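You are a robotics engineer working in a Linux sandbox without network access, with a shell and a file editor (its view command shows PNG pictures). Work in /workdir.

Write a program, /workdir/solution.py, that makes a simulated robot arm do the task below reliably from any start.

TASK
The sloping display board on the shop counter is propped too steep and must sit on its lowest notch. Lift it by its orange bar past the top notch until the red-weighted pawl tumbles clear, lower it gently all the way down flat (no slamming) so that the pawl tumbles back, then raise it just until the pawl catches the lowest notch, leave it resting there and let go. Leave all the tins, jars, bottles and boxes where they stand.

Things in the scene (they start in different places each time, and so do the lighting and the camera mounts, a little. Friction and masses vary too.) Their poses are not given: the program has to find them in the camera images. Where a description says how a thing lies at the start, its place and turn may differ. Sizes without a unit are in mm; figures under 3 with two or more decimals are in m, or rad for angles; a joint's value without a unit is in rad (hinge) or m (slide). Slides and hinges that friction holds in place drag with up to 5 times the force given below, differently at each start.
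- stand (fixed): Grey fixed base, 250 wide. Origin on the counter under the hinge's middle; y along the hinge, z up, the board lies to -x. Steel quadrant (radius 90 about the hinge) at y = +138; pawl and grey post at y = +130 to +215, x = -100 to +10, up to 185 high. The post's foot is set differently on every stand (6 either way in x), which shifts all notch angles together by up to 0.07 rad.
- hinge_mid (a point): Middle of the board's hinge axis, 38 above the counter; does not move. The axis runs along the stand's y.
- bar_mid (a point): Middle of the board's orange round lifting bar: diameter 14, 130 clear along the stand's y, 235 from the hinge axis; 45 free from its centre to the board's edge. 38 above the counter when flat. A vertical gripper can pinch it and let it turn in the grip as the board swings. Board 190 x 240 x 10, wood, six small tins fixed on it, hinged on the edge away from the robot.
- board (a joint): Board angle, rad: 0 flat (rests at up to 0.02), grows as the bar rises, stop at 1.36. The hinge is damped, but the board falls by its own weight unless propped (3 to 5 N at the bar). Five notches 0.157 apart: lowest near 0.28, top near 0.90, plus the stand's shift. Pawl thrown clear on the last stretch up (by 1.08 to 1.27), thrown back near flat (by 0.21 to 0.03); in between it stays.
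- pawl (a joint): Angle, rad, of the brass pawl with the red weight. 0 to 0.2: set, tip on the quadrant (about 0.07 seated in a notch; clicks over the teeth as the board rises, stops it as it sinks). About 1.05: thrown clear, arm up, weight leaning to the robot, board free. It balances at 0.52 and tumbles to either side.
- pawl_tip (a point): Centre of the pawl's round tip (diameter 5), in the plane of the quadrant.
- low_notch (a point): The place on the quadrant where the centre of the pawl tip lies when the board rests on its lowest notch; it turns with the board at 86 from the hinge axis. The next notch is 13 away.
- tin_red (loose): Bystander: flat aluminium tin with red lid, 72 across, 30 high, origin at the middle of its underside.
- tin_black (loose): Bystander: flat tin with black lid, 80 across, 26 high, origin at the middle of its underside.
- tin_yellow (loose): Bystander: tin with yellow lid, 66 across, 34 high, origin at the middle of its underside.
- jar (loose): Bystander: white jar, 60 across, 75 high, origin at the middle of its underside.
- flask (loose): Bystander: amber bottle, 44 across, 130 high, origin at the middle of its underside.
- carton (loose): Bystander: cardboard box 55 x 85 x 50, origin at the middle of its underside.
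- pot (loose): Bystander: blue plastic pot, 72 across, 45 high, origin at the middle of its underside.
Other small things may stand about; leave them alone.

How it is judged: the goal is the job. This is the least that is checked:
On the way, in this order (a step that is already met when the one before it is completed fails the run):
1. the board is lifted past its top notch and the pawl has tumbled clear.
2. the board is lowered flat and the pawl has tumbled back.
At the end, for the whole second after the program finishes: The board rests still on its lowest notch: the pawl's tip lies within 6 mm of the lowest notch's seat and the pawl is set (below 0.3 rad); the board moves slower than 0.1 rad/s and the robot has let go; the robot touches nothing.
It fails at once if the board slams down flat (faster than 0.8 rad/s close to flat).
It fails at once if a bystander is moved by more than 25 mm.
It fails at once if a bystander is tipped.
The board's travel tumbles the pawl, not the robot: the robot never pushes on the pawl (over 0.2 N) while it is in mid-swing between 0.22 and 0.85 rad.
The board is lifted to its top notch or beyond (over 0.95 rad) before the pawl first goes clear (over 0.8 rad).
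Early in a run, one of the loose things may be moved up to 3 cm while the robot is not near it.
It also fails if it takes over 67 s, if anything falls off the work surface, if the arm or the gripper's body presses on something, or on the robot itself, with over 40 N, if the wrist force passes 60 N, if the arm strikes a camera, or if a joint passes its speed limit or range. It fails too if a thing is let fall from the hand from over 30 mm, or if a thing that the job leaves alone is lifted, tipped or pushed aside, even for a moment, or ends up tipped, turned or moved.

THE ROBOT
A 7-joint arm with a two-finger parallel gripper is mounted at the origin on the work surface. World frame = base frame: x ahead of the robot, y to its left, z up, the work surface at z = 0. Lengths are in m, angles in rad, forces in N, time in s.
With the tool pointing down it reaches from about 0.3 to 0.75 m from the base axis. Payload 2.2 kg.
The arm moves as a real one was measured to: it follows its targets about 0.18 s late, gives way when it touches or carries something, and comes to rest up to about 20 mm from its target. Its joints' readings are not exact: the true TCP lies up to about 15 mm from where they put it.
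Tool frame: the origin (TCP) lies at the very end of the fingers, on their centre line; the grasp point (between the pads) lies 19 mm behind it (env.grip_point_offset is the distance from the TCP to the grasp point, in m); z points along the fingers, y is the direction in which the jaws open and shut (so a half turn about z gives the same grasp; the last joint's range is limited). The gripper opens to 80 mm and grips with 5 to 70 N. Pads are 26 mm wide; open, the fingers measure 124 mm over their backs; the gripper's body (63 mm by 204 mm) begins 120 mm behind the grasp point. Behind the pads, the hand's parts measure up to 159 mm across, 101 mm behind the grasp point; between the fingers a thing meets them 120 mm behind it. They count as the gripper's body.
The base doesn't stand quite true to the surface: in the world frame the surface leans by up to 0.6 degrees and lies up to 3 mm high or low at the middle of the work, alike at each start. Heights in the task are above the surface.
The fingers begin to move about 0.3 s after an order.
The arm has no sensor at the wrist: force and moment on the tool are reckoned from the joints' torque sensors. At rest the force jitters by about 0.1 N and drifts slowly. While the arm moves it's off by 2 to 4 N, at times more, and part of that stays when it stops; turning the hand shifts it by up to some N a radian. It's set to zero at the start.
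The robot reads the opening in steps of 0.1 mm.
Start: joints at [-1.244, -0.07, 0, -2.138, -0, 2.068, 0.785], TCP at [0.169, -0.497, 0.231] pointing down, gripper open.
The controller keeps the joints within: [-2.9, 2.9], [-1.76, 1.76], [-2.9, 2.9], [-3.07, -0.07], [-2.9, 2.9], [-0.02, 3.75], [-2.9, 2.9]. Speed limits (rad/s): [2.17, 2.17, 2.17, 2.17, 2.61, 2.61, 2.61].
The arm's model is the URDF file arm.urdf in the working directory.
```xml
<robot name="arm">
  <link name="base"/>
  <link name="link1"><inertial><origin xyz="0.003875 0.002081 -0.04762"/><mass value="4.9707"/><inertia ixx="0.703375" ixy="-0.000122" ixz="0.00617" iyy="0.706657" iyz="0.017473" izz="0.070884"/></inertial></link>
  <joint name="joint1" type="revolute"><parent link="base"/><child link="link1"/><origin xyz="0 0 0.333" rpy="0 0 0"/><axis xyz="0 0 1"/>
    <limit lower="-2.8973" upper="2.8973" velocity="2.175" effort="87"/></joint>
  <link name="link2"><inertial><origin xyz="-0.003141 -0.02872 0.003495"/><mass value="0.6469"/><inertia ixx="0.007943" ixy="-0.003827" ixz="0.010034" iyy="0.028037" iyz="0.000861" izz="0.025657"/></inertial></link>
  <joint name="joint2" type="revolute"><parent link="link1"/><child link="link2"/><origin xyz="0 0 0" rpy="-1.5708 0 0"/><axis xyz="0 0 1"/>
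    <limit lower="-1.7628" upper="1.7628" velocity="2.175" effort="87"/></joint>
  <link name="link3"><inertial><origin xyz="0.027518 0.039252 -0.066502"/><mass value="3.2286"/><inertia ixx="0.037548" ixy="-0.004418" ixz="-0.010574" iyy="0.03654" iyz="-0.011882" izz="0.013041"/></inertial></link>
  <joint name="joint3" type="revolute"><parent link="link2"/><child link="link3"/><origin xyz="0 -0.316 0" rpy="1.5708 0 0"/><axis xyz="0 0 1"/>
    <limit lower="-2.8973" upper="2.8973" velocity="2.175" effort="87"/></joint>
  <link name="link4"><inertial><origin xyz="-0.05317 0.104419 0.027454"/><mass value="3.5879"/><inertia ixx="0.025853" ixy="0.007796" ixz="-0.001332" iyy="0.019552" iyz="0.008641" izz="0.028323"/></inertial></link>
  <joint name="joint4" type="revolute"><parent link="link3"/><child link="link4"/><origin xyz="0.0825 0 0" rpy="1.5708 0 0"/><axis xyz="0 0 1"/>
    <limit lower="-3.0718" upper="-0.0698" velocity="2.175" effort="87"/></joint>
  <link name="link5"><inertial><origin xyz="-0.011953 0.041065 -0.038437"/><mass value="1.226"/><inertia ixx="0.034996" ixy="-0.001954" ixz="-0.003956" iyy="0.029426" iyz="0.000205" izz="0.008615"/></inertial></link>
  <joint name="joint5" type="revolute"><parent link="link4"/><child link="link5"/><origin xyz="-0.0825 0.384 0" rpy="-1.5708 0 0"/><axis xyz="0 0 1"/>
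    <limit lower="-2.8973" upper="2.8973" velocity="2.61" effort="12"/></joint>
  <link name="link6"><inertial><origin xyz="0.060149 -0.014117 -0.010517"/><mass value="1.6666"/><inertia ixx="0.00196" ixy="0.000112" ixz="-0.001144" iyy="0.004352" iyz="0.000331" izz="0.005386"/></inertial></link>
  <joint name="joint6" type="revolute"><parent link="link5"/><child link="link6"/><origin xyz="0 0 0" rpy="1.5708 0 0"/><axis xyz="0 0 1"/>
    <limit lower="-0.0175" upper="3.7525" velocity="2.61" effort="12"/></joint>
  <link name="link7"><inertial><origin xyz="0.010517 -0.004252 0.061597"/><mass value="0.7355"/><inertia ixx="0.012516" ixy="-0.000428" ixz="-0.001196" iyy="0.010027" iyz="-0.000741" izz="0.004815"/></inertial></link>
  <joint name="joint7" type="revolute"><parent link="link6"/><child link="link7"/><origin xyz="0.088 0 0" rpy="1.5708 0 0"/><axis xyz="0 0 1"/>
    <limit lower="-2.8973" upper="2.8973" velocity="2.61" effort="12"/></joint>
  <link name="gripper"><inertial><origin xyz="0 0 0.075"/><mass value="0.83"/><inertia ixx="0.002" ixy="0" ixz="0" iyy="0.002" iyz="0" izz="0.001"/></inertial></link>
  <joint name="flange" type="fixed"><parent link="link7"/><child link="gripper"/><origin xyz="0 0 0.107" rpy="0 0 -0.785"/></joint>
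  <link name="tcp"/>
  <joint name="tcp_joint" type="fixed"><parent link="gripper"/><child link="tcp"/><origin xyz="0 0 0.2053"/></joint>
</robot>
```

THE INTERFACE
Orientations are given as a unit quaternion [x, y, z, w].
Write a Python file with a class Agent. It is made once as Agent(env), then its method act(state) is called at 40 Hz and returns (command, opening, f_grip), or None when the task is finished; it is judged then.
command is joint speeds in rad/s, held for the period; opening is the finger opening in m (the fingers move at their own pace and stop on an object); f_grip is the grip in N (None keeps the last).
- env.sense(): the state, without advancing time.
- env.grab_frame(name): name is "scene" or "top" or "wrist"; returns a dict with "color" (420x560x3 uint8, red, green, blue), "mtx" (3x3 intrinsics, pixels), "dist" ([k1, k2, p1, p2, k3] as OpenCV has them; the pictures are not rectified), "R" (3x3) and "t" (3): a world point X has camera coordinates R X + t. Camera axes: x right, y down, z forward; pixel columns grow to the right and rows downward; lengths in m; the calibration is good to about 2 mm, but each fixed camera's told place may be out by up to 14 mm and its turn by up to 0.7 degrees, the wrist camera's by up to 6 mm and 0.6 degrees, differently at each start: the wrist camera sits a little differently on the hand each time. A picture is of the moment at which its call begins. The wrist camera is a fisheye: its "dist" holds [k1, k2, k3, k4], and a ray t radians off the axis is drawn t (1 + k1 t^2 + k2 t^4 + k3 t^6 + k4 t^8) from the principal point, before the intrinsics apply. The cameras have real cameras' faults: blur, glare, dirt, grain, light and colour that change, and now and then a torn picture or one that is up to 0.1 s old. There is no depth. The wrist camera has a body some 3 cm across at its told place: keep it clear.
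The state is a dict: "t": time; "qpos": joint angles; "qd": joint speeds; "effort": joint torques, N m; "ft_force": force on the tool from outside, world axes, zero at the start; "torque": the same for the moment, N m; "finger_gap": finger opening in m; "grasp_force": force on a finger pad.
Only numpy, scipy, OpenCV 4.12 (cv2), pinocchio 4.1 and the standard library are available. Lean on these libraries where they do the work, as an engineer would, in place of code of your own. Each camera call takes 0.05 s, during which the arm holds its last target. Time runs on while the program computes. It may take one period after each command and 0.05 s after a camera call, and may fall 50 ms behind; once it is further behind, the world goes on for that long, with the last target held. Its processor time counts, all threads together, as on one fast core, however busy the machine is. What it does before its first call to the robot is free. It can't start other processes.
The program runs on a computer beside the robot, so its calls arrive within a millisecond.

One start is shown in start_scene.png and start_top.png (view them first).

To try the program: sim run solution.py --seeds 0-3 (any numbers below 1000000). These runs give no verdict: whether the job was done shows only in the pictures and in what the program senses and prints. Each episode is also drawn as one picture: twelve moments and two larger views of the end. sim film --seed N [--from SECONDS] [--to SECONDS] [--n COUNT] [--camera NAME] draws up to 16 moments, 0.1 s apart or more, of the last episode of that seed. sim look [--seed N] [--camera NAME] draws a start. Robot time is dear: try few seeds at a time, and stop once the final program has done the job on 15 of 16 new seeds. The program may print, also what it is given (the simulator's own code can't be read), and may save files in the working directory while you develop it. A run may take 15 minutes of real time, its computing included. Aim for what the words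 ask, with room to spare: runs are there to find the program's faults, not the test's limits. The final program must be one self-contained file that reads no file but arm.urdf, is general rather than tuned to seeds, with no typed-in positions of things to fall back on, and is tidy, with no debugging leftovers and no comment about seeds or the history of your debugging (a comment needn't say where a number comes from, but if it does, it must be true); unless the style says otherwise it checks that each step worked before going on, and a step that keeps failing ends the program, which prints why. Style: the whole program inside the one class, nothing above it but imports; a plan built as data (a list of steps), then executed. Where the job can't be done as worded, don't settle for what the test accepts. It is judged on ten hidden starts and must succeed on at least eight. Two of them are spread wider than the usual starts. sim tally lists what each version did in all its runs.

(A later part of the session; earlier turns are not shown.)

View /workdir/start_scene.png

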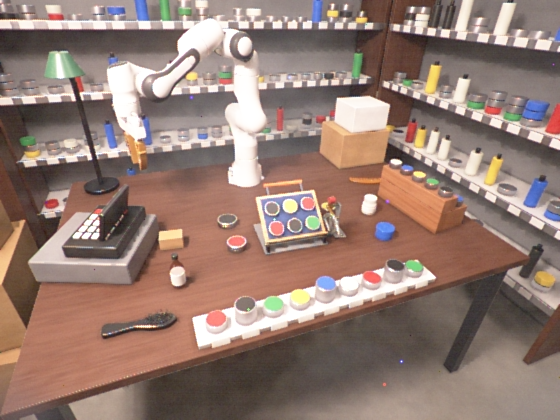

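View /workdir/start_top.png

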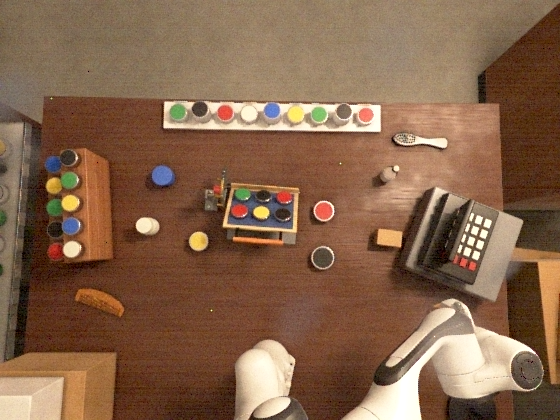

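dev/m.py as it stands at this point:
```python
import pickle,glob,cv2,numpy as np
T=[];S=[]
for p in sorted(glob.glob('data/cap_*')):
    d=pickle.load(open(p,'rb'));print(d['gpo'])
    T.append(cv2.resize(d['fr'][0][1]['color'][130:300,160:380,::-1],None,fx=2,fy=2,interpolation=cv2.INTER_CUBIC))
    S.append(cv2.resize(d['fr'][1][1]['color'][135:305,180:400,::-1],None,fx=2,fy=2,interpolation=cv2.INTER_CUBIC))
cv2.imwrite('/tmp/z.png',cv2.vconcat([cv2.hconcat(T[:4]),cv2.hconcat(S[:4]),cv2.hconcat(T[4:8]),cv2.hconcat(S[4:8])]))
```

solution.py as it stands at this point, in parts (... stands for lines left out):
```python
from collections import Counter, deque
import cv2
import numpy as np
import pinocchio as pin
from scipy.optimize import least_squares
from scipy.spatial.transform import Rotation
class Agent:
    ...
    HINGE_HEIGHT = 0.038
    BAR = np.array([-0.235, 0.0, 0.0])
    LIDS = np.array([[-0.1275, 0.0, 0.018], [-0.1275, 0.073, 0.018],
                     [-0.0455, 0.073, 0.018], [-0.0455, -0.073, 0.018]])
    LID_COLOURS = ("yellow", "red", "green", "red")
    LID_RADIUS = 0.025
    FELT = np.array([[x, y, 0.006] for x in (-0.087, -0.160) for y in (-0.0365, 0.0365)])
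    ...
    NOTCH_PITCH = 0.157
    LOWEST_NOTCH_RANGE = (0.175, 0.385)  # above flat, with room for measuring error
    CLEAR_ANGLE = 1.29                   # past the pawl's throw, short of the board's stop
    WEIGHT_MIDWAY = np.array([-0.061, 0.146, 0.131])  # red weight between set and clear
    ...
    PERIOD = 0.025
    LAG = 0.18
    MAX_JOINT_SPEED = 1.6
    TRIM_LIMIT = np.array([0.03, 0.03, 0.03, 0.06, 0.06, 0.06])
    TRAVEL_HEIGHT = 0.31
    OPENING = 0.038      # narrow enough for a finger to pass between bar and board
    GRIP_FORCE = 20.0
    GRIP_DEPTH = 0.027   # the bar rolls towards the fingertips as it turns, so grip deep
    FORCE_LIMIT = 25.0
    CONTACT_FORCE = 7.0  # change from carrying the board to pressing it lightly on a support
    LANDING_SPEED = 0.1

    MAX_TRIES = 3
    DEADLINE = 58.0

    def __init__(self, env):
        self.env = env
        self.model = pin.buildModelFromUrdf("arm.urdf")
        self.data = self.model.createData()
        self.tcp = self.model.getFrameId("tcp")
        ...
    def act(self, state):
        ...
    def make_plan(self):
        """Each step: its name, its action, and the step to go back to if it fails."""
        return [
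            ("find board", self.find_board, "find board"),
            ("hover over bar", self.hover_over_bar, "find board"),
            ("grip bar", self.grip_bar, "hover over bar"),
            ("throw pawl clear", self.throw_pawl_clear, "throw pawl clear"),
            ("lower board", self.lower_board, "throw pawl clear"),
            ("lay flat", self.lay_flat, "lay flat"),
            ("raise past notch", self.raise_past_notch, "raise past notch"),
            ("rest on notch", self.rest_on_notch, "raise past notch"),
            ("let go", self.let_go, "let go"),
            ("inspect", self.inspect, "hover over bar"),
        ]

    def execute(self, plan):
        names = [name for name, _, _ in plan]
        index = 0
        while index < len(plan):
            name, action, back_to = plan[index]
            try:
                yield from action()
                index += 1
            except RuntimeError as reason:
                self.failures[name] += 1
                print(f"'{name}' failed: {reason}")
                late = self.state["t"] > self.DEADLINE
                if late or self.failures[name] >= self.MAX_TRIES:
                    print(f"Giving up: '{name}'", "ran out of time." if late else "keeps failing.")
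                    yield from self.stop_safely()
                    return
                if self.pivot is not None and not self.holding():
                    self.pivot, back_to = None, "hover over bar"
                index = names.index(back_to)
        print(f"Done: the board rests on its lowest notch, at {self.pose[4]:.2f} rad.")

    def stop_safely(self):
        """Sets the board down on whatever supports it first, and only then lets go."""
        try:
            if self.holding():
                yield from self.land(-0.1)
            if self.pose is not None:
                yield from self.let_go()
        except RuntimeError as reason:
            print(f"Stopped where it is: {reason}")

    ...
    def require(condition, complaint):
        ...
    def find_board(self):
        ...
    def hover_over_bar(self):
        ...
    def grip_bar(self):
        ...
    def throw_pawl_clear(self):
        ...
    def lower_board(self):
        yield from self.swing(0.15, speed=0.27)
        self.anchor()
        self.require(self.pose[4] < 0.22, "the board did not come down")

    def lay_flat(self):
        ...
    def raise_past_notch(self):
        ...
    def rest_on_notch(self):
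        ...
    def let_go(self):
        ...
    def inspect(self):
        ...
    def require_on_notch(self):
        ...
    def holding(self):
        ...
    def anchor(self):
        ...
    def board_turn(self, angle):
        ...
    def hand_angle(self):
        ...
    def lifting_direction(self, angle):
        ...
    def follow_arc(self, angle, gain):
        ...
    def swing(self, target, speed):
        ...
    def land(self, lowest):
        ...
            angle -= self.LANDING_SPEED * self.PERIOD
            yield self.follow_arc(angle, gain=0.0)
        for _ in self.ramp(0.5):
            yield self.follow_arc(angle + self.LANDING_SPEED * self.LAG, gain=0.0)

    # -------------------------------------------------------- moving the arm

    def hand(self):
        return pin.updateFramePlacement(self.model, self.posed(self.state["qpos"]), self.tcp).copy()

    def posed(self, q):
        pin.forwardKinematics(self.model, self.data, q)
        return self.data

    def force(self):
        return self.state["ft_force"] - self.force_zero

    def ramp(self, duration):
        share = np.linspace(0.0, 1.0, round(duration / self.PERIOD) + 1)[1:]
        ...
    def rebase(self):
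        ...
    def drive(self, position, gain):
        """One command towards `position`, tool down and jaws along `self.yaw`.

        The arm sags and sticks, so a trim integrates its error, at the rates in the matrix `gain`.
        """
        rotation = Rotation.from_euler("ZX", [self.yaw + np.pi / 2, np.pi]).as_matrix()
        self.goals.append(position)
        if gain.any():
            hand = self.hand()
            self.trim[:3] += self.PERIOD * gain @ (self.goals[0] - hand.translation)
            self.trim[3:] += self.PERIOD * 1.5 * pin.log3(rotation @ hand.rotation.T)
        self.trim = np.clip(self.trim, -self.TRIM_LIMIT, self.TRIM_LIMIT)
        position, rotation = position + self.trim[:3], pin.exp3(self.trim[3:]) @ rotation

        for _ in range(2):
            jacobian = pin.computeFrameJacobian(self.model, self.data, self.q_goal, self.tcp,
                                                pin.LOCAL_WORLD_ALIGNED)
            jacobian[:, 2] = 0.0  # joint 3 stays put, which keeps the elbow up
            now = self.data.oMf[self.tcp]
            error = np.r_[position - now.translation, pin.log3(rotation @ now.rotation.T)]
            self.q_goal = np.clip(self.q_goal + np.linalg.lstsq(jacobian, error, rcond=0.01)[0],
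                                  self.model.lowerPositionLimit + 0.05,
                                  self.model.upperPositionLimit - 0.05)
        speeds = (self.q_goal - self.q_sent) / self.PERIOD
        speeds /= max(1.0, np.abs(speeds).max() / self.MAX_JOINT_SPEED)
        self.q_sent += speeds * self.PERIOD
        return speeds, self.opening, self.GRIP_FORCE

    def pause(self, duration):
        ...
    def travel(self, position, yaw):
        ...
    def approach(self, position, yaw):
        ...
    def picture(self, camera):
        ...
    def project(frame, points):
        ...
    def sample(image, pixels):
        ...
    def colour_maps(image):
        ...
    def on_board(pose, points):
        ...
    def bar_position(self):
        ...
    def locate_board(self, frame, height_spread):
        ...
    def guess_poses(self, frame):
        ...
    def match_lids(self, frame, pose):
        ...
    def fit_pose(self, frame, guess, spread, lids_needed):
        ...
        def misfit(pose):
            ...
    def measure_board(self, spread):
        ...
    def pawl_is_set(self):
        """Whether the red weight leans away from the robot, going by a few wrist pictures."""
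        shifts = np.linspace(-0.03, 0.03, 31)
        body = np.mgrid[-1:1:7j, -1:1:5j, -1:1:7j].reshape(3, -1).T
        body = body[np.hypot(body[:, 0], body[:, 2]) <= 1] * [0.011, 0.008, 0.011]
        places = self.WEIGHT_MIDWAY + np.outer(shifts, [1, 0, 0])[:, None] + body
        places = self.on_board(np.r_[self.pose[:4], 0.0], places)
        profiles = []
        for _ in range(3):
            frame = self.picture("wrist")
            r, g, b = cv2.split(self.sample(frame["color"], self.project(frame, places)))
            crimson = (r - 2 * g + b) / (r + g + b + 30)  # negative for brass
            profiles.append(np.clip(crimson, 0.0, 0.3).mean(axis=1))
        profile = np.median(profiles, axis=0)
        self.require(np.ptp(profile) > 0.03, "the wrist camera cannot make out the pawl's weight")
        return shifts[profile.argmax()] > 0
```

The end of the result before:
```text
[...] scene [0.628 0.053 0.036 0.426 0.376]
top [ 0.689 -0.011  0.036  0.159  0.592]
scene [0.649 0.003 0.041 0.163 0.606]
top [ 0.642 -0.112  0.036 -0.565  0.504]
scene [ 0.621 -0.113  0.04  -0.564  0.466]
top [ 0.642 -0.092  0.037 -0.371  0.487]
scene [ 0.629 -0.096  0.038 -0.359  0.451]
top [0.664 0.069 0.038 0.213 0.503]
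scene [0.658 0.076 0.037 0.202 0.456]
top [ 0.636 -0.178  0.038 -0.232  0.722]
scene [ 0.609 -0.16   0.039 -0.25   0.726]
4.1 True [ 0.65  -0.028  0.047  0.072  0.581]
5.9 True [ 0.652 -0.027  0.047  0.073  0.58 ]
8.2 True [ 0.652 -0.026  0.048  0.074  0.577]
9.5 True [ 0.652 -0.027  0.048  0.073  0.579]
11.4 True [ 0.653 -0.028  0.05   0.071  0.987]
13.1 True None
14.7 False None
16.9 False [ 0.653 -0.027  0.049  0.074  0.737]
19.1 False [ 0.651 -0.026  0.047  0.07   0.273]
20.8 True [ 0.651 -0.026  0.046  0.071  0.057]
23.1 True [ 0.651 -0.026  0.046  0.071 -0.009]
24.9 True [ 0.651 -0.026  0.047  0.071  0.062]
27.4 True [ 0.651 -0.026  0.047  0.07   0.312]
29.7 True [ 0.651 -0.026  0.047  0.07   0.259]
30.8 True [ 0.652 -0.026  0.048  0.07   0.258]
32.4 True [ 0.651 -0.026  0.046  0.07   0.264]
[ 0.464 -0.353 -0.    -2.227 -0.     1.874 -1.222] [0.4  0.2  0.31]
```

```bash
cd /workdir; python3 dev/wrap.py; sim run dev/dbg.py --seeds 2-4
```

```text
seed 2: ran (30.12 s)
  peaks (forces smoothed over 0.04 s; joint_speed as a share of its limit): {'wrist_N': 8.99, 'joint_speed': 0.37}
  printed:
      0.1 find board        [ 0.589 -0.206  0.038 -0.773  0.476]  pk 0 
      3.5 hover over bar    [ 0.581 -0.215  0.043 -0.777  0.452]  pk 0 
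      9.1 grip bar          [ 0.581 -0.215  0.046 -0.778  0.447] hand 0.447 depth 31.1 F [ 1.1 -1.  -0.2] gap 11.3 pk 0 
     12.8 throw pawl clear  [ 0.581 -0.215  0.046 -0.778  0.447] hand 1.314 depth 31.1 F [ 2.  -1.2 -0.2] gap 11.3 pk 7 
     17.9 lower board       [ 0.58  -0.215  0.045 -0.78   0.113] hand 0.113 depth 24.6 F [ 1.8  0.7 -3.1] gap 11.3 pk 7 
     20.1 lay flat          [ 0.579 -0.215  0.045 -0.78  -0.008] hand -0.008 depth 23.5 F [-2.  -1.6  7.7] gap 11.3 pk 8 notch 0.292
     23.7 raise past notch  [ 0.58  -0.215  0.046 -0.78   0.369] hand 0.369 depth 23.9 F [ 0.2 -1.3 -2.7] gap 11.3 pk 9 
     26.2 rest on notch     [ 0.58  -0.215  0.046 -0.78   0.289] hand 0.289 depth 24.4 F [-3.8 -1.   6.3] gap 11.3 pk 8 
     28.0 let go            [ 0.58  -0.215  0.046 -0.78   0.289]  pk 0 
     28.5 inspect           [ 0.58  -0.215  0.045 -0.779  0.294]  pk 0 
    Done: the board rests on its lowest notch, at 0.29 rad.
    data/r_1799221970532.pkl
seed 3: ran (31.12 s)
  peaks (forces smoothed over 0.04 s; joint_speed as a share of its limit): {'wrist_N': 8.63, 'joint_speed': 0.37}
  printed:
      0.1 find board        [0.636 0.042 0.038 0.432 0.443]  pk 0 
      4.7 hover over bar    [0.638 0.048 0.047 0.438 0.429]  pk 0 
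     10.3 grip bar          [0.639 0.049 0.049 0.436 0.422] hand 0.422 depth 31.1 F [-1.1 -0.6 -0.3] gap 11.3 pk 0 
     14.1 throw pawl clear  [0.639 0.049 0.049 0.436 0.422] hand 1.313 depth 31.1 F [ 0.8  0.3 -1. ] gap 11.3 pk 8 
     19.2 lower board       [0.638 0.048 0.048 0.436 0.102] hand 0.102 depth 21.2 F [ 3.  -0.8 -1.5] gap 11.3 pk 7 
     21.4 lay flat          [ 0.638  0.048  0.048  0.438 -0.014] hand -0.014 depth 19.5 F [-2.9  1.5  9.7] gap 11.3 pk 11 notch 0.265
     24.7 raise past notch  [0.639 0.048 0.049 0.436 0.345] hand 0.345 depth 21.0 F [ 0.9  1.  -3.1] gap 11.3 pk 10 
     27.2 rest on notch     [0.638 0.048 0.049 0.436 0.262] hand 0.262 depth 21.0 F [-2.3 -0.5  4.8] gap 11.3 pk 5 
     29.0 let go            [0.638 0.048 0.049 0.436 0.262]  pk 0 
     29.5 inspect           [0.638 0.048 0.048 0.437 0.268]  pk 0 
    Done: the board rests on its lowest notch, at 0.27 rad.
    data/r_1799221970947.pkl
seed 4: ran (30.1 s)
  peaks (forces smoothed over 0.04 s; joint_speed as a share of its limit): {'wrist_N': 7.23, 'joint_speed': 0.38}
  printed:
      0.1 find board        [ 0.642 -0.112  0.036 -0.567  0.502]  pk 0 
      3.7 hover over bar    [ 0.658 -0.12   0.039 -0.561  0.461]  pk 0 
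      9.3 grip bar          [ 0.659 -0.121  0.042 -0.563  0.458] hand 0.458 depth 30.7 F [-0.4 -0.9 -0.3] gap 11.3 pk 0 
     12.9 throw pawl clear  [ 0.659 -0.121  0.042 -0.563  0.458] hand 1.312 depth 30.7 F [-0.8 -0.6 -1.4] gap 11.3 pk 6 
     18.1 lower board       [ 0.659 -0.121  0.041 -0.567  0.093] hand 0.093 depth 18.4 F [3.8 2.7 0.9] gap 11.3 pk 7 
     20.1 lay flat          [ 0.658 -0.12   0.041 -0.566 -0.003] hand -0.003 depth 17.9 F [-1.6 -1.5 10.2] gap 11.3 pk 14 notch 0.302
     23.6 raise past notch  [ 0.659 -0.121  0.041 -0.564  0.381] hand 0.381 depth 18.4 F [ 1.2 -1.  -1.2] gap 11.3 pk 11 
     26.1 rest on notch     [ 0.659 -0.121  0.041 -0.564  0.299] hand 0.299 depth 18.8 F [-3.  -0.2  6.8] gap 11.3 pk 7 
     28.0 let go            [ 0.659 -0.121  0.041 -0.564  0.299]  pk 0 
     28.5 inspect           [ 0.658 -0.12   0.04  -0.563  0.304]  pk 0 
    Done: the board rests on its lowest notch, at 0.30 rad.
    data/r_1799221971966.pkl
seed 2 drawn, picture: /workdir/pics/film_14_2.png
seed 3 drawn, picture: /workdir/pics/film_14_3.png
seed 4 drawn, picture: /workdir/pics/film_14_4.png
3 run
```

View /workdir/pics/film_14_2.png

```bash
cd /workdir; cat > dev/tr.py <<'E'
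import pickle,sys,numpy as np
np.set_printoptions(precision=1,suppress=True,linewidth=200)
log,fr=pickle.load(open(sys.argv[1],'rb'))
for s,st,a,tr,F in log[::6]:
    if float(sys.argv[2])<s['t']<float(sys.argv[3]): print('%.2f %-16s %.3f'%(s['t'],st,a),tr[:3]*1e3,F,round(s['finger_gap'],4))
E
python3 dev/tr.py data/r_1799221971966.pkl 11.5 28
```

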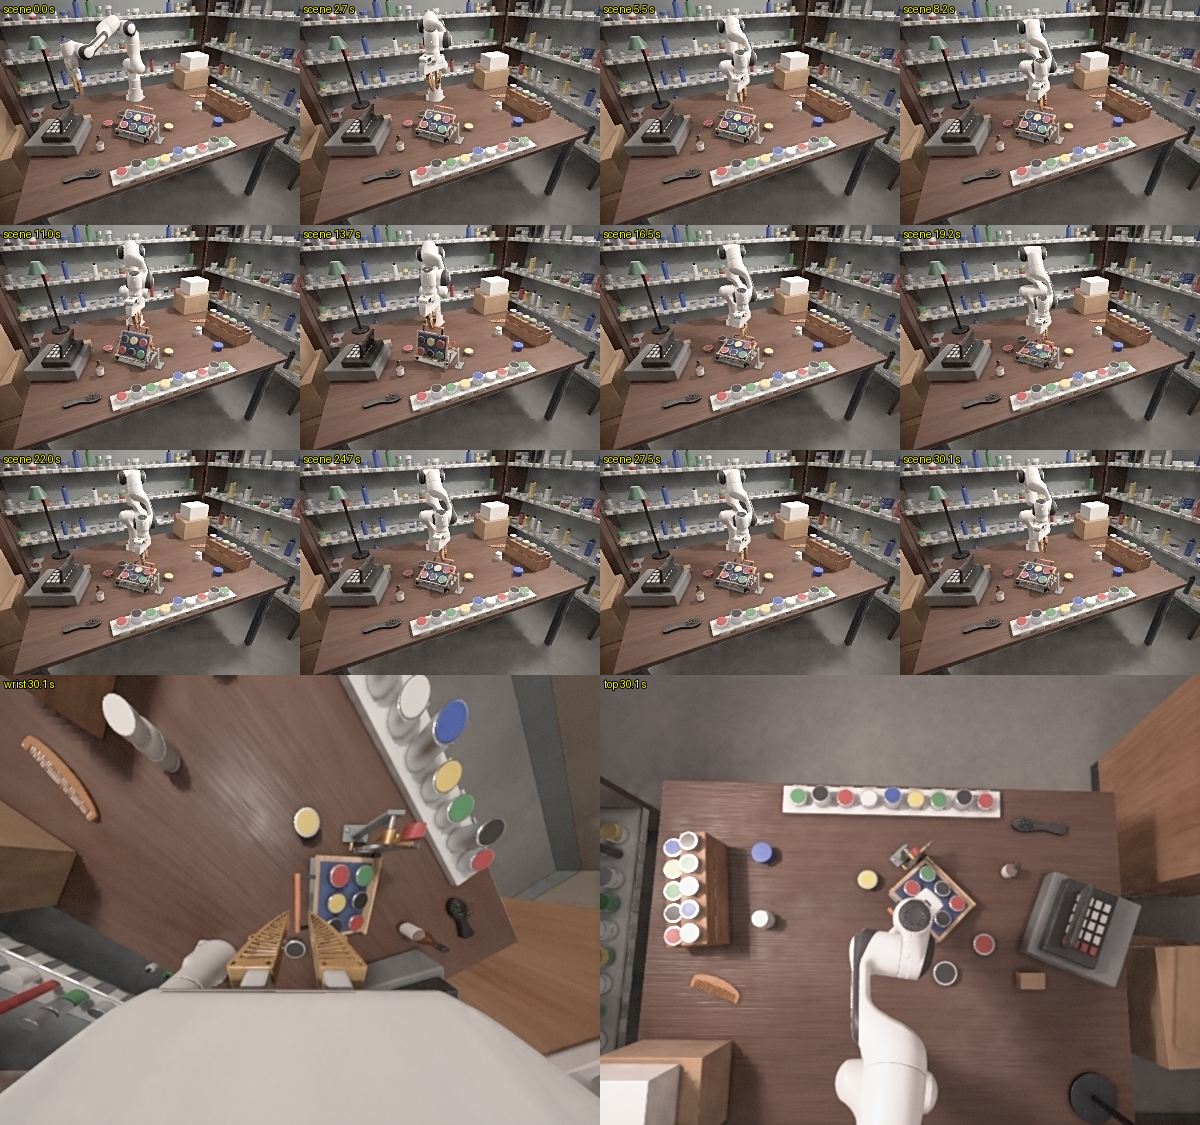

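```text
11.65 throw pawl clear 1.134 [ 9.5 -9.  18.4] [-0.9  1.4 -2.6] 0.0113
11.80 throw pawl clear 1.188 [ 9.7 -9.2 18.4] [-1.6  0.9  0.2] 0.0113
11.95 throw pawl clear 1.234 [ 9.6 -9.4 18.5] [-3.2  0.4 -0. ] 0.0113
12.10 throw pawl clear 1.271 [ 9.3 -9.4 18.3] [-0.9 -1.  -0.7] 0.0113
12.25 throw pawl clear 1.297 [ 8.7 -9.1 18.2] [-2.1  0.9 -0.2] 0.0113
12.40 throw pawl clear 1.310 [ 7.9 -8.7 18.1] [-1.7  0.7  1.8] 0.0113
12.55 throw pawl clear 1.312 [ 6.8 -8.2 17.9] [-1.6  0.4  0.3] 0.0113
12.70 throw pawl clear 1.312 [ 5.7 -7.6 17.7] [-1.8  0.4  0.5] 0.0113
12.85 throw pawl clear 1.312 [ 4.7 -7.  17.5] [-1.7  0.3  0.5] 0.0113
13.15 lower board      1.312 [ 3.2 -2.   9.5] [-1.6  0.4  0.5] 0.0113
13.30 lower board      1.312 [ 3.1 -2.  10.1] [-2.3  0.8  4.1] 0.0113
13.45 lower board      1.312 [ 2.7 -1.9 10.7] [-2.3  0.5  4.1] 0.0113
13.60 lower board      1.312 [ 1.7 -1.5 11.1] [-2.3 -0.4  4.3] 0.0113
13.75 lower board      1.309 [-0.1 -0.7 11.3] [-1.6 -1.4  5.2] 0.0113
13.90 lower board      1.285 [-2.4  0.4 11. ] [-0.8 -1.7  3.7] 0.0113
14.05 lower board      1.248 [-4.6  1.3 10.6] [-1.3 -3.3  5.3] 0.0113
14.20 lower board      1.205 [-6.7  2.1 10. ] [-0.3 -2.1  3.3] 0.0113
14.35 lower board      1.156 [-8.5  2.9  9.4] [-1.3 -1.5  3.2] 0.0113
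14.50 lower board      1.102 [-10.    3.6   8.9] [-0.4 -0.8  3.9] 0.0113
14.65 lower board      1.045 [-11.3   4.1   8.5] [ 0.5 -0.9  3.5] 0.0113
14.80 lower board      0.985 [-12.3   4.4   8. ] [ 0.4 -3.2  4.2] 0.0113
14.95 lower board      0.924 [-13.1   4.5   7.5] [ 1.2 -3.7  0.6] 0.0113
15.10 lower board      0.861 [-13.7   4.5   7.1] [ 0.7 -2.9  1.9] 0.0113
15.25 lower board      0.797 [-14.    4.6   6.7] [ 1.7 -1.5  0.1] 0.0113
15.40 lower board      0.734 [-14.3   4.6   6.5] [-1.1 -0.7  2.9] 0.0113
15.55 lower board      0.672 [-14.3   4.6   6.3] [ 2.5 -2.6  1.8] 0.0113
15.70 lower board      0.611 [-14.4   4.6   6.2] [ 1.  -0.8  1.6] 0.0113
15.85 lower board      0.554 [-14.3   4.6   6. ] [ 2.4 -1.7  1.6] 0.0113
16.00 lower board      0.506 [-13.9   4.6   5.3] [ 4.9 -1.4 -2.1] 0.0113
16.15 lower board      0.464 [-13.6   4.6   4.1] [ 3.1 -2.4  0.8] 0.0113
16.30 lower board      0.418 [-13.5   4.5   2.3] [ 4.1 -3.7 -1.3] 0.0113
16.45 lower board      0.367 [-13.3   4.5   0.6] [5.7 0.1 1.1] 0.0113
16.60 lower board      0.316 [-12.7   4.7  -0.9] [ 6.3 -1.1  0.4] 0.0113
16.75 lower board      0.270 [-12.2   4.6  -1.9] [ 4.1 -1.5  0.2] 0.0113
16.90 lower board      0.229 [-11.8   4.4  -2.6] [ 2.5 -2.   0.4] 0.0113
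17.05 lower board      0.196 [-11.5   4.2  -2.9] [3.2 0.4 0.5] 0.0113
17.20 lower board      0.171 [-11.    4.1  -3. ] [ 3.6 -2.2  1.1] 0.0113
17.35 lower board      0.153 [-10.5   3.9  -2.9] [ 3.6 -0.2  0.5] 0.0113
17.50 lower board      0.143 [-9.7  3.8 -2.7] [ 5.6 -0.3  0.5] 0.0113
17.65 lower board      0.141 [-8.9  3.8 -2.3] [5.  0.3 0.5] 0.0113
17.80 lower board      0.141 [-8.1  3.8 -1.9] [5.  0.3 0.4] 0.0113
17.95 lower board      0.141 [-7.3  3.8 -1.5] [4.8 0.3 0.6] 0.0113
18.10 lay flat         0.093 [-6.4  2.8  0.9] [4.7 0.2 0.6] 0.0113
18.40 lay flat         0.093 [-5.7  2.8  0.8] [ 4.5 -0.   0.7] 0.0113
18.55 lay flat         0.089 [-5.1  2.8  0.8] [ 3.  -1.2  1. ] 0.0113
18.70 lay flat         0.076 [-4.8  2.6  0.8] [ 1.  -1.   0.6] 0.0113
18.85 lay flat         0.059 [-4.6  2.5  0.8] [ 1.4 -0.5  0.6] 0.0113
19.00 lay flat         0.043 [-4.3  2.4  0.8] [ 1.8 -1.5  1.7] 0.0113
19.15 lay flat         0.027 [-4.1  2.2  0.8] [ 2.  -0.5  0.9] 0.0113
19.30 lay flat         0.012 [-3.8  2.1  0.8] [ 2.4 -0.4  0.2] 0.0113
19.45 lay flat         0.001 [-3.7  2.   0.8] [-2.9 -0.8  9.6] 0.0113
19.60 lay flat         0.001 [-4.   1.9  0.8] [-2.3 -0.5 10.2] 0.0113
19.75 lay flat         0.001 [-4.3  1.8  0.8] [-2.2 -0.4 10.3] 0.0113
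19.90 lay flat         0.001 [-4.6  1.7  0.8] [-2.3 -0.3 10.3] 0.0113
20.05 raise past notch -0.003 [-5.2  1.7 -3.9] [-2.2 -0.4 10.2] 0.0113
20.50 raise past notch -0.003 [-5.5  1.6 -3.9] [-2.2 -0.4 10.3] 0.0113
20.65 raise past notch -0.003 [-5.8  1.6 -3.8] [-2.2 -0.3 10.2] 0.0113
20.80 raise past notch -0.003 [-6.2  1.5 -3.3] [-2.1 -0.4  8. ] 0.0113
20.95 raise past notch -0.002 [-6.4  1.4 -2. ] [-1.3 -0.3  4.2] 0.0113
21.10 raise past notch -0.001 [-6.4  1.3  0.3] [-1.1 -0.1  0.2] 0.0113
21.25 raise past notch 0.008 [-6.2  1.1  3.6] [-0.3 -1.4 -0.5] 0.0113
21.40 raise past notch 0.040 [-5.9  0.5  7.2] [ 0.7 -1.6 -2.9] 0.0113
21.55 raise past notch 0.087 [-5.3  0.1 10.2] [-0.3 -1.4 -2.3] 0.0113
21.70 raise past notch 0.136 [-4.6 -0.3 12.3] [ 2.7 -1.6 -1. ] 0.0113
21.85 raise past notch 0.181 [-3.9 -0.8 13.7] [ 1.4 -1.2 -3.2] 0.0113
22.00 raise past notch 0.220 [-3.3 -1.3 14.7] [ 3.2 -0.6 -3.8] 0.0113
22.15 raise past notch 0.254 [-2.7 -1.7 15.4] [ 1.5 -2.6 -3.6] 0.0113
22.30 raise past notch 0.285 [-2.1 -2.  16.1] [ 1.4 -0.3 -3.5] 0.0113
22.45 raise past notch 0.313 [-1.6 -2.4 16.7] [ 0.4 -1.2 -3.9] 0.0113
22.60 raise past notch 0.337 [-1.2 -2.8 17.2] [ 0.6 -2.3 -3.1] 0.0113
22.75 raise past notch 0.357 [-0.8 -3.3 17.6] [ 0.2 -1.5 -3.6] 0.0113
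22.90 raise past notch 0.371 [-0.4 -3.7 17.8] [ 1.8 -2.  -3.1] 0.0113
23.05 raise past notch 0.378 [-0.1 -4.1 17.8] [ 1.1 -1.5 -2. ] 0.0113
23.20 raise past notch 0.379 [ 0.1 -4.4 17.8] [ 0.4 -1.5 -1.6] 0.0113
23.35 raise past notch 0.379 [ 0.2 -4.6 17.8] [-0.  -1.5 -1.3] 0.0113
23.50 raise past notch 0.379 [ 0.3 -4.9 17.8] [ 0.  -1.3 -1.2] 0.0113
23.80 rest on notch    0.381 [ 1.3 -4.9 17.9] [-0.7 -1.6 -1.5] 0.0113
23.95 rest on notch    0.381 [ 1.3 -5.2 17.9] [-0.8 -1.5 -1.4] 0.0113
24.10 rest on notch    0.381 [ 1.2 -5.4 17.9] [-0.7 -1.5 -1.4] 0.0113
24.25 rest on notch    0.381 [ 1.2 -5.7 17.8] [-0.2 -1.6 -0.8] 0.0113
24.40 rest on notch    0.380 [ 1.3 -5.9 17.8] [ 1.4 -1.2 -0.8] 0.0113
24.55 rest on notch    0.379 [ 1.5 -6.  17.7] [ 2.1  0.1 -0.5] 0.0113
24.70 rest on notch    0.371 [ 1.9 -5.9 17.6] [2.5 1.3 0.6] 0.0113
24.85 rest on notch    0.358 [ 2.2 -5.6 17.6] [ 1.7  0.8 -0.4] 0.0113
25.00 rest on notch    0.344 [ 2.3 -5.4 17.6] [-0.5  1.2  1. ] 0.0113
25.15 rest on notch    0.330 [ 2.5 -5.2 17.6] [ 2.3  2.  -0.2] 0.0113
25.30 rest on notch    0.315 [ 2.6 -5.  17.6] [-0.5  0.9 -0. ] 0.0113
25.45 rest on notch    0.300 [ 2.6 -4.9 17.6] [0.5 0.3 0.3] 0.0113
25.60 rest on notch    0.296 [ 2.4 -4.9 17.6] [-0.8  0.1  5.7] 0.0113
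25.75 rest on notch    0.295 [ 2.1 -4.7 17.7] [-0.8  0.1  7.3] 0.0113
25.90 rest on notch    0.295 [ 1.8 -4.6 17.7] [-0.9  0.3  7.4] 0.0113
26.05 rest on notch    0.295 [ 1.5 -4.4 17.8] [-1.   0.4  7.3] 0.0113
26.35 let go           nan [ 1.3 -4.3 17.9] [-0.9  0.3  7.2] 0.0113
26.50 let go           nan [ 1.3 -4.3 17.9] [-0.9  0.3  7.2] 0.0113
26.65 let go           nan [ 1.3 -4.3 17.9] [ 0.6 -1.1  2.9] 0.0135
26.80 let go           nan [ 1.3 -4.3 17.9] [-0.5  0.2  2.8] 0.027
26.95 let go           nan [ 1.3 -4.3 17.9] [-1.1  0.6  2.1] 0.0373
27.10 let go           nan [ 1.3 -4.3 17.9] [-1.   0.7  2.7] 0.0379
27.25 let go           nan [-0.2 -1.6  0.6] [-0.8  0.7  2.8] 0.038
27.40 let go           nan [-0.2 -1.6  0.6] [-0.7  0.9  3. ] 0.038
27.55 let go           nan [-0.2 -1.6  0.6] [-1.  -0.5  1.9] 0.038
27.70 let go           nan [-0.2 -1.6  0.6] [ 0.2 -1.8  1.7] 0.038
27.85 let go           nan [-0.2 -1.6  0.6] [ 0.  -1.5  3.2] 0.038
```

```bash
cd /workdir; python3 - <<'E'
s=open('solution.py').read()
def rep(a,b):
    global s
    assert s.count(a)==1,a
    s=s.replace(a,b)
rep('("raise past notch", self.raise_past_notch, "raise past notch")','("raise past notch", self.raise_past_notch, "throw pawl clear")')
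rep('''            try:
                yield from action()
                index += 1
            except RuntimeError as reason:
                self.failures[name] += 1
                print(f"'{name}' failed: {reason}")
                late = self.state["t"] > self.DEADLINE
                if late or self.failures[name] >= self.MAX_TRIES:
                    print(f"Giving up: '{name}'", "ran out of time." if late else "keeps failing.")
                    yield from self.stop_safely()
                    return
''','''            late = self.state["t"] > self.DEADLINE
            if late or self.failures[name] >= self.MAX_TRIES:
                print(f"Giving up at '{name}':", "out of time." if late else "it keeps failing.")
                yield from self.stop_safely()
                return
            try:
                yield from action()
                index += 1
            except RuntimeError as reason:
                self.failures[name] += 1
                print(f"'{name}' failed: {reason}")
''')
rep('''                index = names.index(back_to)
''','''                if self.failures[name] < self.MAX_TRIES:
                    index = names.index(back_to)
''')
rep('DEADLINE = 58.0','DEADLINE = 61.0')
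rep('''            if self.holding():
                yield from self.land(-0.1)''','''            if self.pivot is not None and self.holding():
                yield from self.land(-0.15)''')
rep('self.swing(0.15, speed=0.27)','self.swing(0.2, speed=0.25)')
rep('self.pose[4] < 0.22','self.pose[4] < 0.25')
rep('''    def hand(self):
        return pin.updateFramePlacement(self.model, self.posed(self.state["qpos"]), self.tcp).copy()

    def posed(self, q):
        pin.forwardKinematics(self.model, self.data, q)
        return self.data
''','''    def tcp_at(self, q):
        pin.framesForwardKinematics(self.model, self.data, q)
        return self.data.oMf[self.tcp].copy()

    def hand(self):
        return self.tcp_at(self.state["qpos"])
''')
rep('now = self.data.oMf[self.tcp]\n','now = self.tcp_at(self.q_goal)\n')
open('solution.py','w').write(s)
E
cat > dev/pw.py <<'E'
import sys;sys.path.insert(0,'.')
import pickle,glob,cv2,numpy as np,time
src=open('solution.py').read().replace('return shifts[profile.argmax()] > 0','return shifts[profile.argmax()],profile')
exec(src)
np.set_printoptions(precision=2,suppress=True,linewidth=200)
class Env:
    def sense(s): return {'qpos':np.array([-1.244,-.07,0,-2.138,0,2.068,.785]),'t':0,'ft_force':np.zeros(3),'finger_gap':.08}
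    def grab_frame(s,n): return next(s.f)
e=Env();A=Agent(e);rows=[]
for p in sorted(glob.glob('data/r_*'))[-int(sys.argv[1]):]:
    log,fr=pickle.load(open(p,'rb'));out=p[-10:];row=[]
    for st in['throw pawl clear','lay flat','inspect']:
        F=[x for x in fr if x[1]==st][-3:]
        if not F: row.append(np.zeros((180,180,3),np.uint8));continue
        A.pose=F[0][3];e.f=iter([x[4] for x in F]);x,pr=A.pawl_is_set()
        out+=' | %+.0f clear %.2f set %.2f'%(x*1e3,pr[:11].max(),pr[-11:].max())
        f=dict(F[0][4],lens=cv2.fisheye);c=(A.project(f,A.on_board(np.r_[A.pose[:4],0],A.WEIGHT_MIDWAY))-45).astype(int)
        row.append(cv2.resize(f['color'][c[1]:c[1]+90,c[0]:c[0]+90,::-1],None,fx=2,fy=2))
    n=[]
    for c,st,t,pose,f in fr:
        if st in('lay flat','inspect','rest on notch'): 
            e.f=iter([f]);n.append(len(A.match_lids(A.picture('wrist'),pose if st=='inspect' else [x for x in fr if x[1]==st][-1][3] if st=='lay flat' else fr[-1][3])[0]))
    print(out,n);rows.append(cv2.vconcat(row))
cv2.imwrite('/tmp/z.png',cv2.hconcat(rows))
E
python3 dev/pw.py 3; python3 dev/wrap.py; sim run dev/dbg.py --seeds 5-10
```

```text
970532.pkl | -12 clear 0.19 set 0.01 | +22 clear 0.08 set 0.18 | +22 clear 0.02 set 0.23 [4, 4, 4, 4, 4, 4, 4, 4, 4, 4, 4, 4, 4, 4, 4]
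seed 5: ran (31.12 s, 0.05 s of it while the program computed)
  peaks (forces smoothed over 0.04 s; joint_speed as a share of its limit): {'wrist_N': 8.25, 'joint_speed': 0.34}
  printed:
      0.1 find board        [ 0.642 -0.092  0.036 -0.371  0.486]  pk 0 
      4.0 hover over bar    [ 0.652 -0.092  0.042 -0.366  0.48 ]  pk 0 
      9.5 grip bar          [ 0.651 -0.092  0.044 -0.367  0.477] hand 0.477 depth 31.4 F [-0.5  2.1  1.3] gap 11.3 pk 0 
     13.1 throw pawl clear  [ 0.651 -0.092  0.044 -0.367  0.477] hand 1.319 depth 31.4 F [ 0.8 -1.5 -1.5] gap 11.3 pk 8 
     18.4 lower board       [ 0.651 -0.091  0.044 -0.366  0.158] hand 0.158 depth 23.2 F [ 2.9  0.8 -4. ] gap 11.3 pk 8 
     21.0 lay flat          [ 0.651 -0.091  0.044 -0.365 -0.009] hand -0.009 depth 21.6 F [-2.9 -1.7  8.2] gap 11.3 pk 11 notch 0.320
     24.7 raise past notch  [ 0.652 -0.092  0.044 -0.367  0.397] hand 0.397 depth 21.8 F [ 0.7 -2.1 -5. ] gap 11.3 pk 9 
     27.2 rest on notch     [ 0.651 -0.092  0.044 -0.367  0.317] hand 0.317 depth 22.3 F [-3.9  2.   4.5] gap 11.3 pk 7 
     29.0 let go            [ 0.651 -0.092  0.044 -0.367  0.317]  pk 0 
     29.5 inspect           [ 0.651 -0.091  0.043 -0.367  0.321]  pk 0 
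    Done: the board rests on its lowest notch, at 0.32 rad.
    data/r_1799222080335.pkl
seed 6: ran (31.6 s)
  peaks (forces smoothed over 0.04 s; joint_speed as a share of its limit): {'wrist_N': 8.27, 'joint_speed': 0.32}
  printed:
      0.1 find board        [0.664 0.069 0.038 0.211 0.506]  pk 0 
      4.5 hover over bar    [0.674 0.067 0.05  0.205 0.484]  pk 0 
      9.9 grip bar          [0.675 0.068 0.052 0.204 0.481] hand 0.481 depth 30.0 F [-2.3 -1.1  1.2] gap 11.3 pk 0 
     13.5 throw pawl clear  [0.675 0.068 0.052 0.204 0.481] hand 1.319 depth 30.0 F [ 1.9  0.6 -1.3] gap 11.3 pk 8 
     18.8 lower board       [0.675 0.068 0.051 0.201 0.163] hand 0.163 depth 22.6 F [ 1.9  0.3 -0.6] gap 11.3 pk 7 
     21.5 lay flat          [ 0.674  0.068  0.051  0.203 -0.005] hand -0.005 depth 21.3 F [-2.4  0.1  7.8] gap 11.3 pk 9 notch 0.325
     25.2 raise past notch  [0.675 0.068 0.052 0.202 0.398] hand 0.398 depth 20.9 F [ 1.3  0.2 -4.4] gap 11.3 pk 8 
     27.6 rest on notch     [0.675 0.068 0.052 0.202 0.321] hand 0.321 depth 21.5 F [-4.  -0.3  5.1] gap 11.3 pk 7 
     29.5 let go            [0.675 0.068 0.052 0.202 0.321]  pk 0 
     30.0 inspect           [0.674 0.068 0.051 0.202 0.325]  pk 0 
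    Done: the board rests on its lowest notch, at 0.33 rad.
    data/r_1799222083771.pkl
seed 7: ran (30.0 s)
  peaks (forces smoothed over 0.04 s; joint_speed as a share of its limit): {'wrist_N': 8.7, 'joint_speed': 0.36}
  printed:
      0.1 find board        [ 0.636 -0.177  0.037 -0.233  0.721]  pk 0 
      4.0 hover over bar    [ 0.637 -0.182  0.048 -0.235  0.702]  pk 0 
      9.4 grip bar          [ 0.637 -0.181  0.049 -0.235  0.697] hand 0.697 depth 29.2 F [ 2.4  0.5 -2.5] gap 11.3 pk 0 
     12.2 throw pawl clear  [ 0.637 -0.181  0.049 -0.235  0.697] hand 1.324 depth 29.2 F [ 0.6 -0.9 -0.2] gap 11.3 pk 9 
     17.6 lower board       [ 0.636 -0.179  0.048 -0.235  0.173] hand 0.173 depth 23.9 F [ 2.3 -1.1 -4. ] gap 11.3 pk 6 
     20.5 lay flat          [ 0.635 -0.179  0.048 -0.234 -0.016] hand -0.016 depth 22.0 F [-3.6  0.9  6.2] gap 11.3 pk 9 notch 0.230
     23.6 raise past notch  [ 0.636 -0.18   0.049 -0.235  0.306] hand 0.306 depth 23.3 F [ 1.2  0.7 -5. ] gap 11.3 pk 8 
     26.1 rest on notch     [ 0.636 -0.18   0.048 -0.236  0.222] hand 0.222 depth 23.1 F [-3.9 -0.7  6.4] gap 11.3 pk 8 
     27.9 let go            [ 0.636 -0.18   0.048 -0.236  0.222]  pk 0 
     28.4 inspect           [ 0.636 -0.18   0.047 -0.235  0.227]  pk 0 
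    Done: the board rests on its lowest notch, at 0.23 rad.
    data/r_1799222079706.pkl
seed 8: ran (30.77 s)
  peaks (forces smoothed over 0.04 s; joint_speed as a share of its limit): {'wrist_N': 8.37, 'joint_speed': 0.32}
  printed:
      0.1 find board        [ 0.663  0.002  0.038 -0.041  0.594]  pk 0 
      4.2 hover over bar    [ 0.666  0.006  0.049 -0.042  0.576]  pk 0 
      9.6 grip bar          [ 0.666  0.006  0.051 -0.046  0.572] hand 0.572 depth 30.2 F [ 0.7  0.6 -2.5] gap 11.3 pk 0 
     12.9 throw pawl clear  [ 0.666  0.006  0.051 -0.046  0.572] hand 1.321 depth 30.2 F [-0.5 -0.8 -1.3] gap 11.3 pk 8 
     18.2 lower board       [ 0.666  0.005  0.049 -0.049  0.17 ] hand 0.170 depth 23.2 F [ 1.2  0.4 -3.3] gap 11.3 pk 7 
     21.0 lay flat          [ 0.665  0.006  0.049 -0.048 -0.017] hand -0.017 depth 20.8 F [-3.1 -2.5  6.8] gap 11.3 pk 10 notch 0.258
     24.4 raise past notch  [ 0.666  0.006  0.049 -0.047  0.344] hand 0.344 depth 23.2 F [ 1.1 -1.4 -5.3] gap 11.3 pk 8 
     26.8 rest on notch     [ 0.665  0.006  0.049 -0.048  0.256] hand 0.256 depth 22.9 F [-2.8  1.5  3.9] gap 11.3 pk 6 
     28.7 let go            [ 0.665  0.006  0.049 -0.048  0.256]  pk 0 
     29.2 inspect           [ 0.666  0.006  0.048 -0.045  0.261]  pk 0 
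    Done: the board rests on its lowest notch, at 0.26 rad.
    data/r_1799222082455.pkl
seed 9: ran (35.1 s)
  peaks (forces smoothed over 0.04 s; joint_speed as a share of its limit): {'wrist_N': 8.17, 'joint_speed': 0.39}
  printed:
      0.1 find board        [ 0.65   0.067  0.038 -0.204  0.543]  pk 0 
      4.0 hover over bar    [ 0.646  0.06   0.046 -0.202  0.493]  pk 0 
      9.5 grip bar          [ 0.645  0.059  0.049 -0.204  0.493] hand 0.493 depth 30.5 F [-2.7  0.8  1.4] gap 11.3 pk 0 
     13.0 throw pawl clear  [ 0.645  0.059  0.049 -0.204  0.493] hand 1.316 depth 30.5 F [-0.7 -2.4 -1. ] gap 11.3 pk 7 
     18.4 lower board       [ 0.645  0.059  0.048 -0.202  0.152] hand 0.152 depth 20.6 F [1.6 1.3 0.9] gap 11.3 pk 7 
     21.0 lay flat          [ 0.645  0.059  0.049 -0.201 -0.011] hand -0.011 depth 19.5 F [-2.5 -0.9  8.8] gap 11.3 pk 9 notch 0.180
     23.8 raise past notch  [ 0.646  0.059  0.049 -0.203  0.258] hand 0.258 depth 20.2 F [ 2.2 -0.1 -4.5] gap 11.3 pk 9 
    'rest on notch' failed: nothing took the board's weight
     28.6 raise past notch  [ 0.646  0.059  0.049 -0.203  0.414] hand 0.414 depth 19.8 F [-1.1 -0.6 -5. ] gap 11.3 pk 6 
     31.1 rest on notch     [ 0.645  0.06   0.049 -0.204  0.333] hand 0.333 depth 20.2 F [-4.  -0.2  4.6] gap 11.3 pk 6 
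     33.0 let go            [ 0.645  0.06   0.049 -0.204  0.333]  pk 0 
     33.5 inspect           [ 0.645  0.06   0.048 -0.204  0.337]  pk 0 
    Done: the board rests on its lowest notch, at 0.34 rad.
    data/r_1799222122246.pkl
seed 10: ran (31.05 s)
  peaks (forces smoothed over 0.04 s; joint_speed as a share of its limit): {'wrist_N': 7.78, 'joint_speed': 0.37}
  printed:
      0.1 find board        [0.666 0.092 0.037 0.642 0.555]  pk 0 
      4.9 hover over bar    [0.67  0.079 0.041 0.641 0.538]  pk 0 
     10.3 grip bar          [0.67  0.08  0.044 0.639 0.535] hand 0.535 depth 29.4 F [ 4.5 -0.2 -2.2] gap 11.3 pk 0 
     13.7 throw pawl clear  [0.67  0.08  0.044 0.639 0.535] hand 1.316 depth 29.4 F [-0.3  1.1 -0.4] gap 11.3 pk 10 
     19.0 lower board       [0.669 0.079 0.043 0.64  0.181] hand 0.181 depth 26.9 F [ 1.9 -0.8 -2.7] gap 11.3 pk 6 
     21.8 lay flat          [0.668 0.079 0.043 0.64  0.006] hand 0.006 depth 26.1 F [-1.6  1.1  5.7] gap 11.3 pk 8 notch 0.222
     24.8 raise past notch  [0.67  0.079 0.043 0.639 0.291] hand 0.291 depth 25.0 F [ 1.9 -0.1 -5.3] gap 11.3 pk 9 
     27.1 rest on notch     [0.669 0.079 0.043 0.639 0.221] hand 0.221 depth 25.5 F [-2.6  0.9  2.1] gap 11.3 pk 6 
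     28.9 let go            [0.669 0.079 0.043 0.639 0.221]  pk 0 
     29.4 inspect           [0.669 0.079 0.042 0.641 0.228]  pk 0 
    Done: the board rests on its lowest notch, at 0.23 rad.
    data/r_1799222119013.pkl
seed 5 drawn, picture: /workdir/pics/film_20_5.png
seed 6 drawn, picture: /workdir/pics/film_20_6.png
seed 7 drawn, picture: /workdir/pics/film_20_7.png
seed 8 drawn, picture: /workdir/pics/film_20_8.png
seed 9 drawn, picture: /workdir/pics/film_20_9.png
seed 10 drawn, picture: /workdir/pics/film_20_10.png
6 run
Traceback (most recent call last):
  File "/workdir/dev/pw.py", line 23, in <module>
    print(out,n);rows.append(cv2.vconcat(row))
                             ~~~~~~~~~~~^^^^^
cv2.error: OpenCV(4.12.0) /io/opencv/modules/core/src/matrix_operations.cpp:109: error: (-215:Assertion failed) src[i].dims <= 2 && src[i].cols == src[0].cols && src[i].type() == src[0].type() in function 'vconcat'
```

```bash
cd /workdir; sed -i "s/row.append(cv2.resize(f\['color'\]\[c\[1\]:c\[1\]+90,c\[0\]:c\[0\]+90,::-1\],None,fx=2,fy=2))/row.append(cv2.resize(cv2.getRectSubPix(f['color'],(90,90),(float(c[0]+45),float(c[1]+45)))[...,::-1],None,fx=2,fy=2));out+=str(c+45)/" dev/pw.py; python3 dev/pw.py 9
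```

View /tmp/z.png

```text
970532.pkl | -12 clear 0.19 set 0.01[278 125] | +22 clear 0.08 set 0.18[519 132] | +22 clear 0.02 set 0.23[413 133] [4, 4, 4, 4, 4, 4, 4, 4, 4, 4, 4, 4, 4, 4, 4]
970947.pkl | -16 clear 0.21 set 0.02[278 126] | +12 clear 0.13 set 0.20[516 129] | +14 clear 0.03 set 0.22[415 129] [4, 4, 4, 4, 4, 4, 4, 4, 4, 4, 4, 4, 4, 4, 4]
971966.pkl | -12 clear 0.23 set 0.01[277 125] | +24 clear 0.09 set 0.25[514 131] | +24 clear 0.02 set 0.26[411 132] [4, 4, 4, 4, 4, 4, 4, 4, 4, 4, 4, 4, 4, 4, 4]
079706.pkl | -20 clear 0.16 set 0.01[275 124] | +14 clear 0.09 set 0.13[518 127] | +12 clear 0.02 set 0.14[421 130] [4, 4, 4, 4, 4, 4, 4, 4, 4, 4, 4, 4, 4, 4, 4]
080335.pkl | -10 clear 0.19 set 0.02[277 126] | +24 clear 0.08 set 0.20[518 132] | +22 clear 0.04 set 0.22[406 133] [4, 4, 4, 4, 4, 4, 4, 4, 4, 4, 4, 4, 4, 4, 4]
082455.pkl | -16 clear 0.26 set 0.02[274 126] | +14 clear 0.16 set 0.25[518 131] | +20 clear 0.03 set 0.20[417 131] [4, 4, 4, 4, 4, 4, 4, 4, 4, 4, 4, 4, 4, 4, 4]
083771.pkl | -8 clear 0.17 set 0.03[277 125] | +22 clear 0.08 set 0.17[516 129] | +20 clear 0.03 set 0.19[407 131] [4, 4, 4, 4, 4, 4, 4, 4, 4, 4, 4, 4, 4, 4, 4]
119013.pkl | -20 clear 0.22 set 0.01[274 126] | +14 clear 0.12 set 0.21[515 126] | +16 clear 0.05 set 0.24[420 126] [4, 4, 4, 4, 4, 4, 4, 4, 4, 4, 4, 4, 4, 4, 4]
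122246.pkl | -10 clear 0.18 set 0.03[279 126] | +26 clear 0.09 set 0.18[518 134] | +24 clear 0.04 set 0.22[405 134] [4, 4, 4, 4, 4, 4, 4, 4, 4, 4, 4, 4, 4, 4, 4]
```

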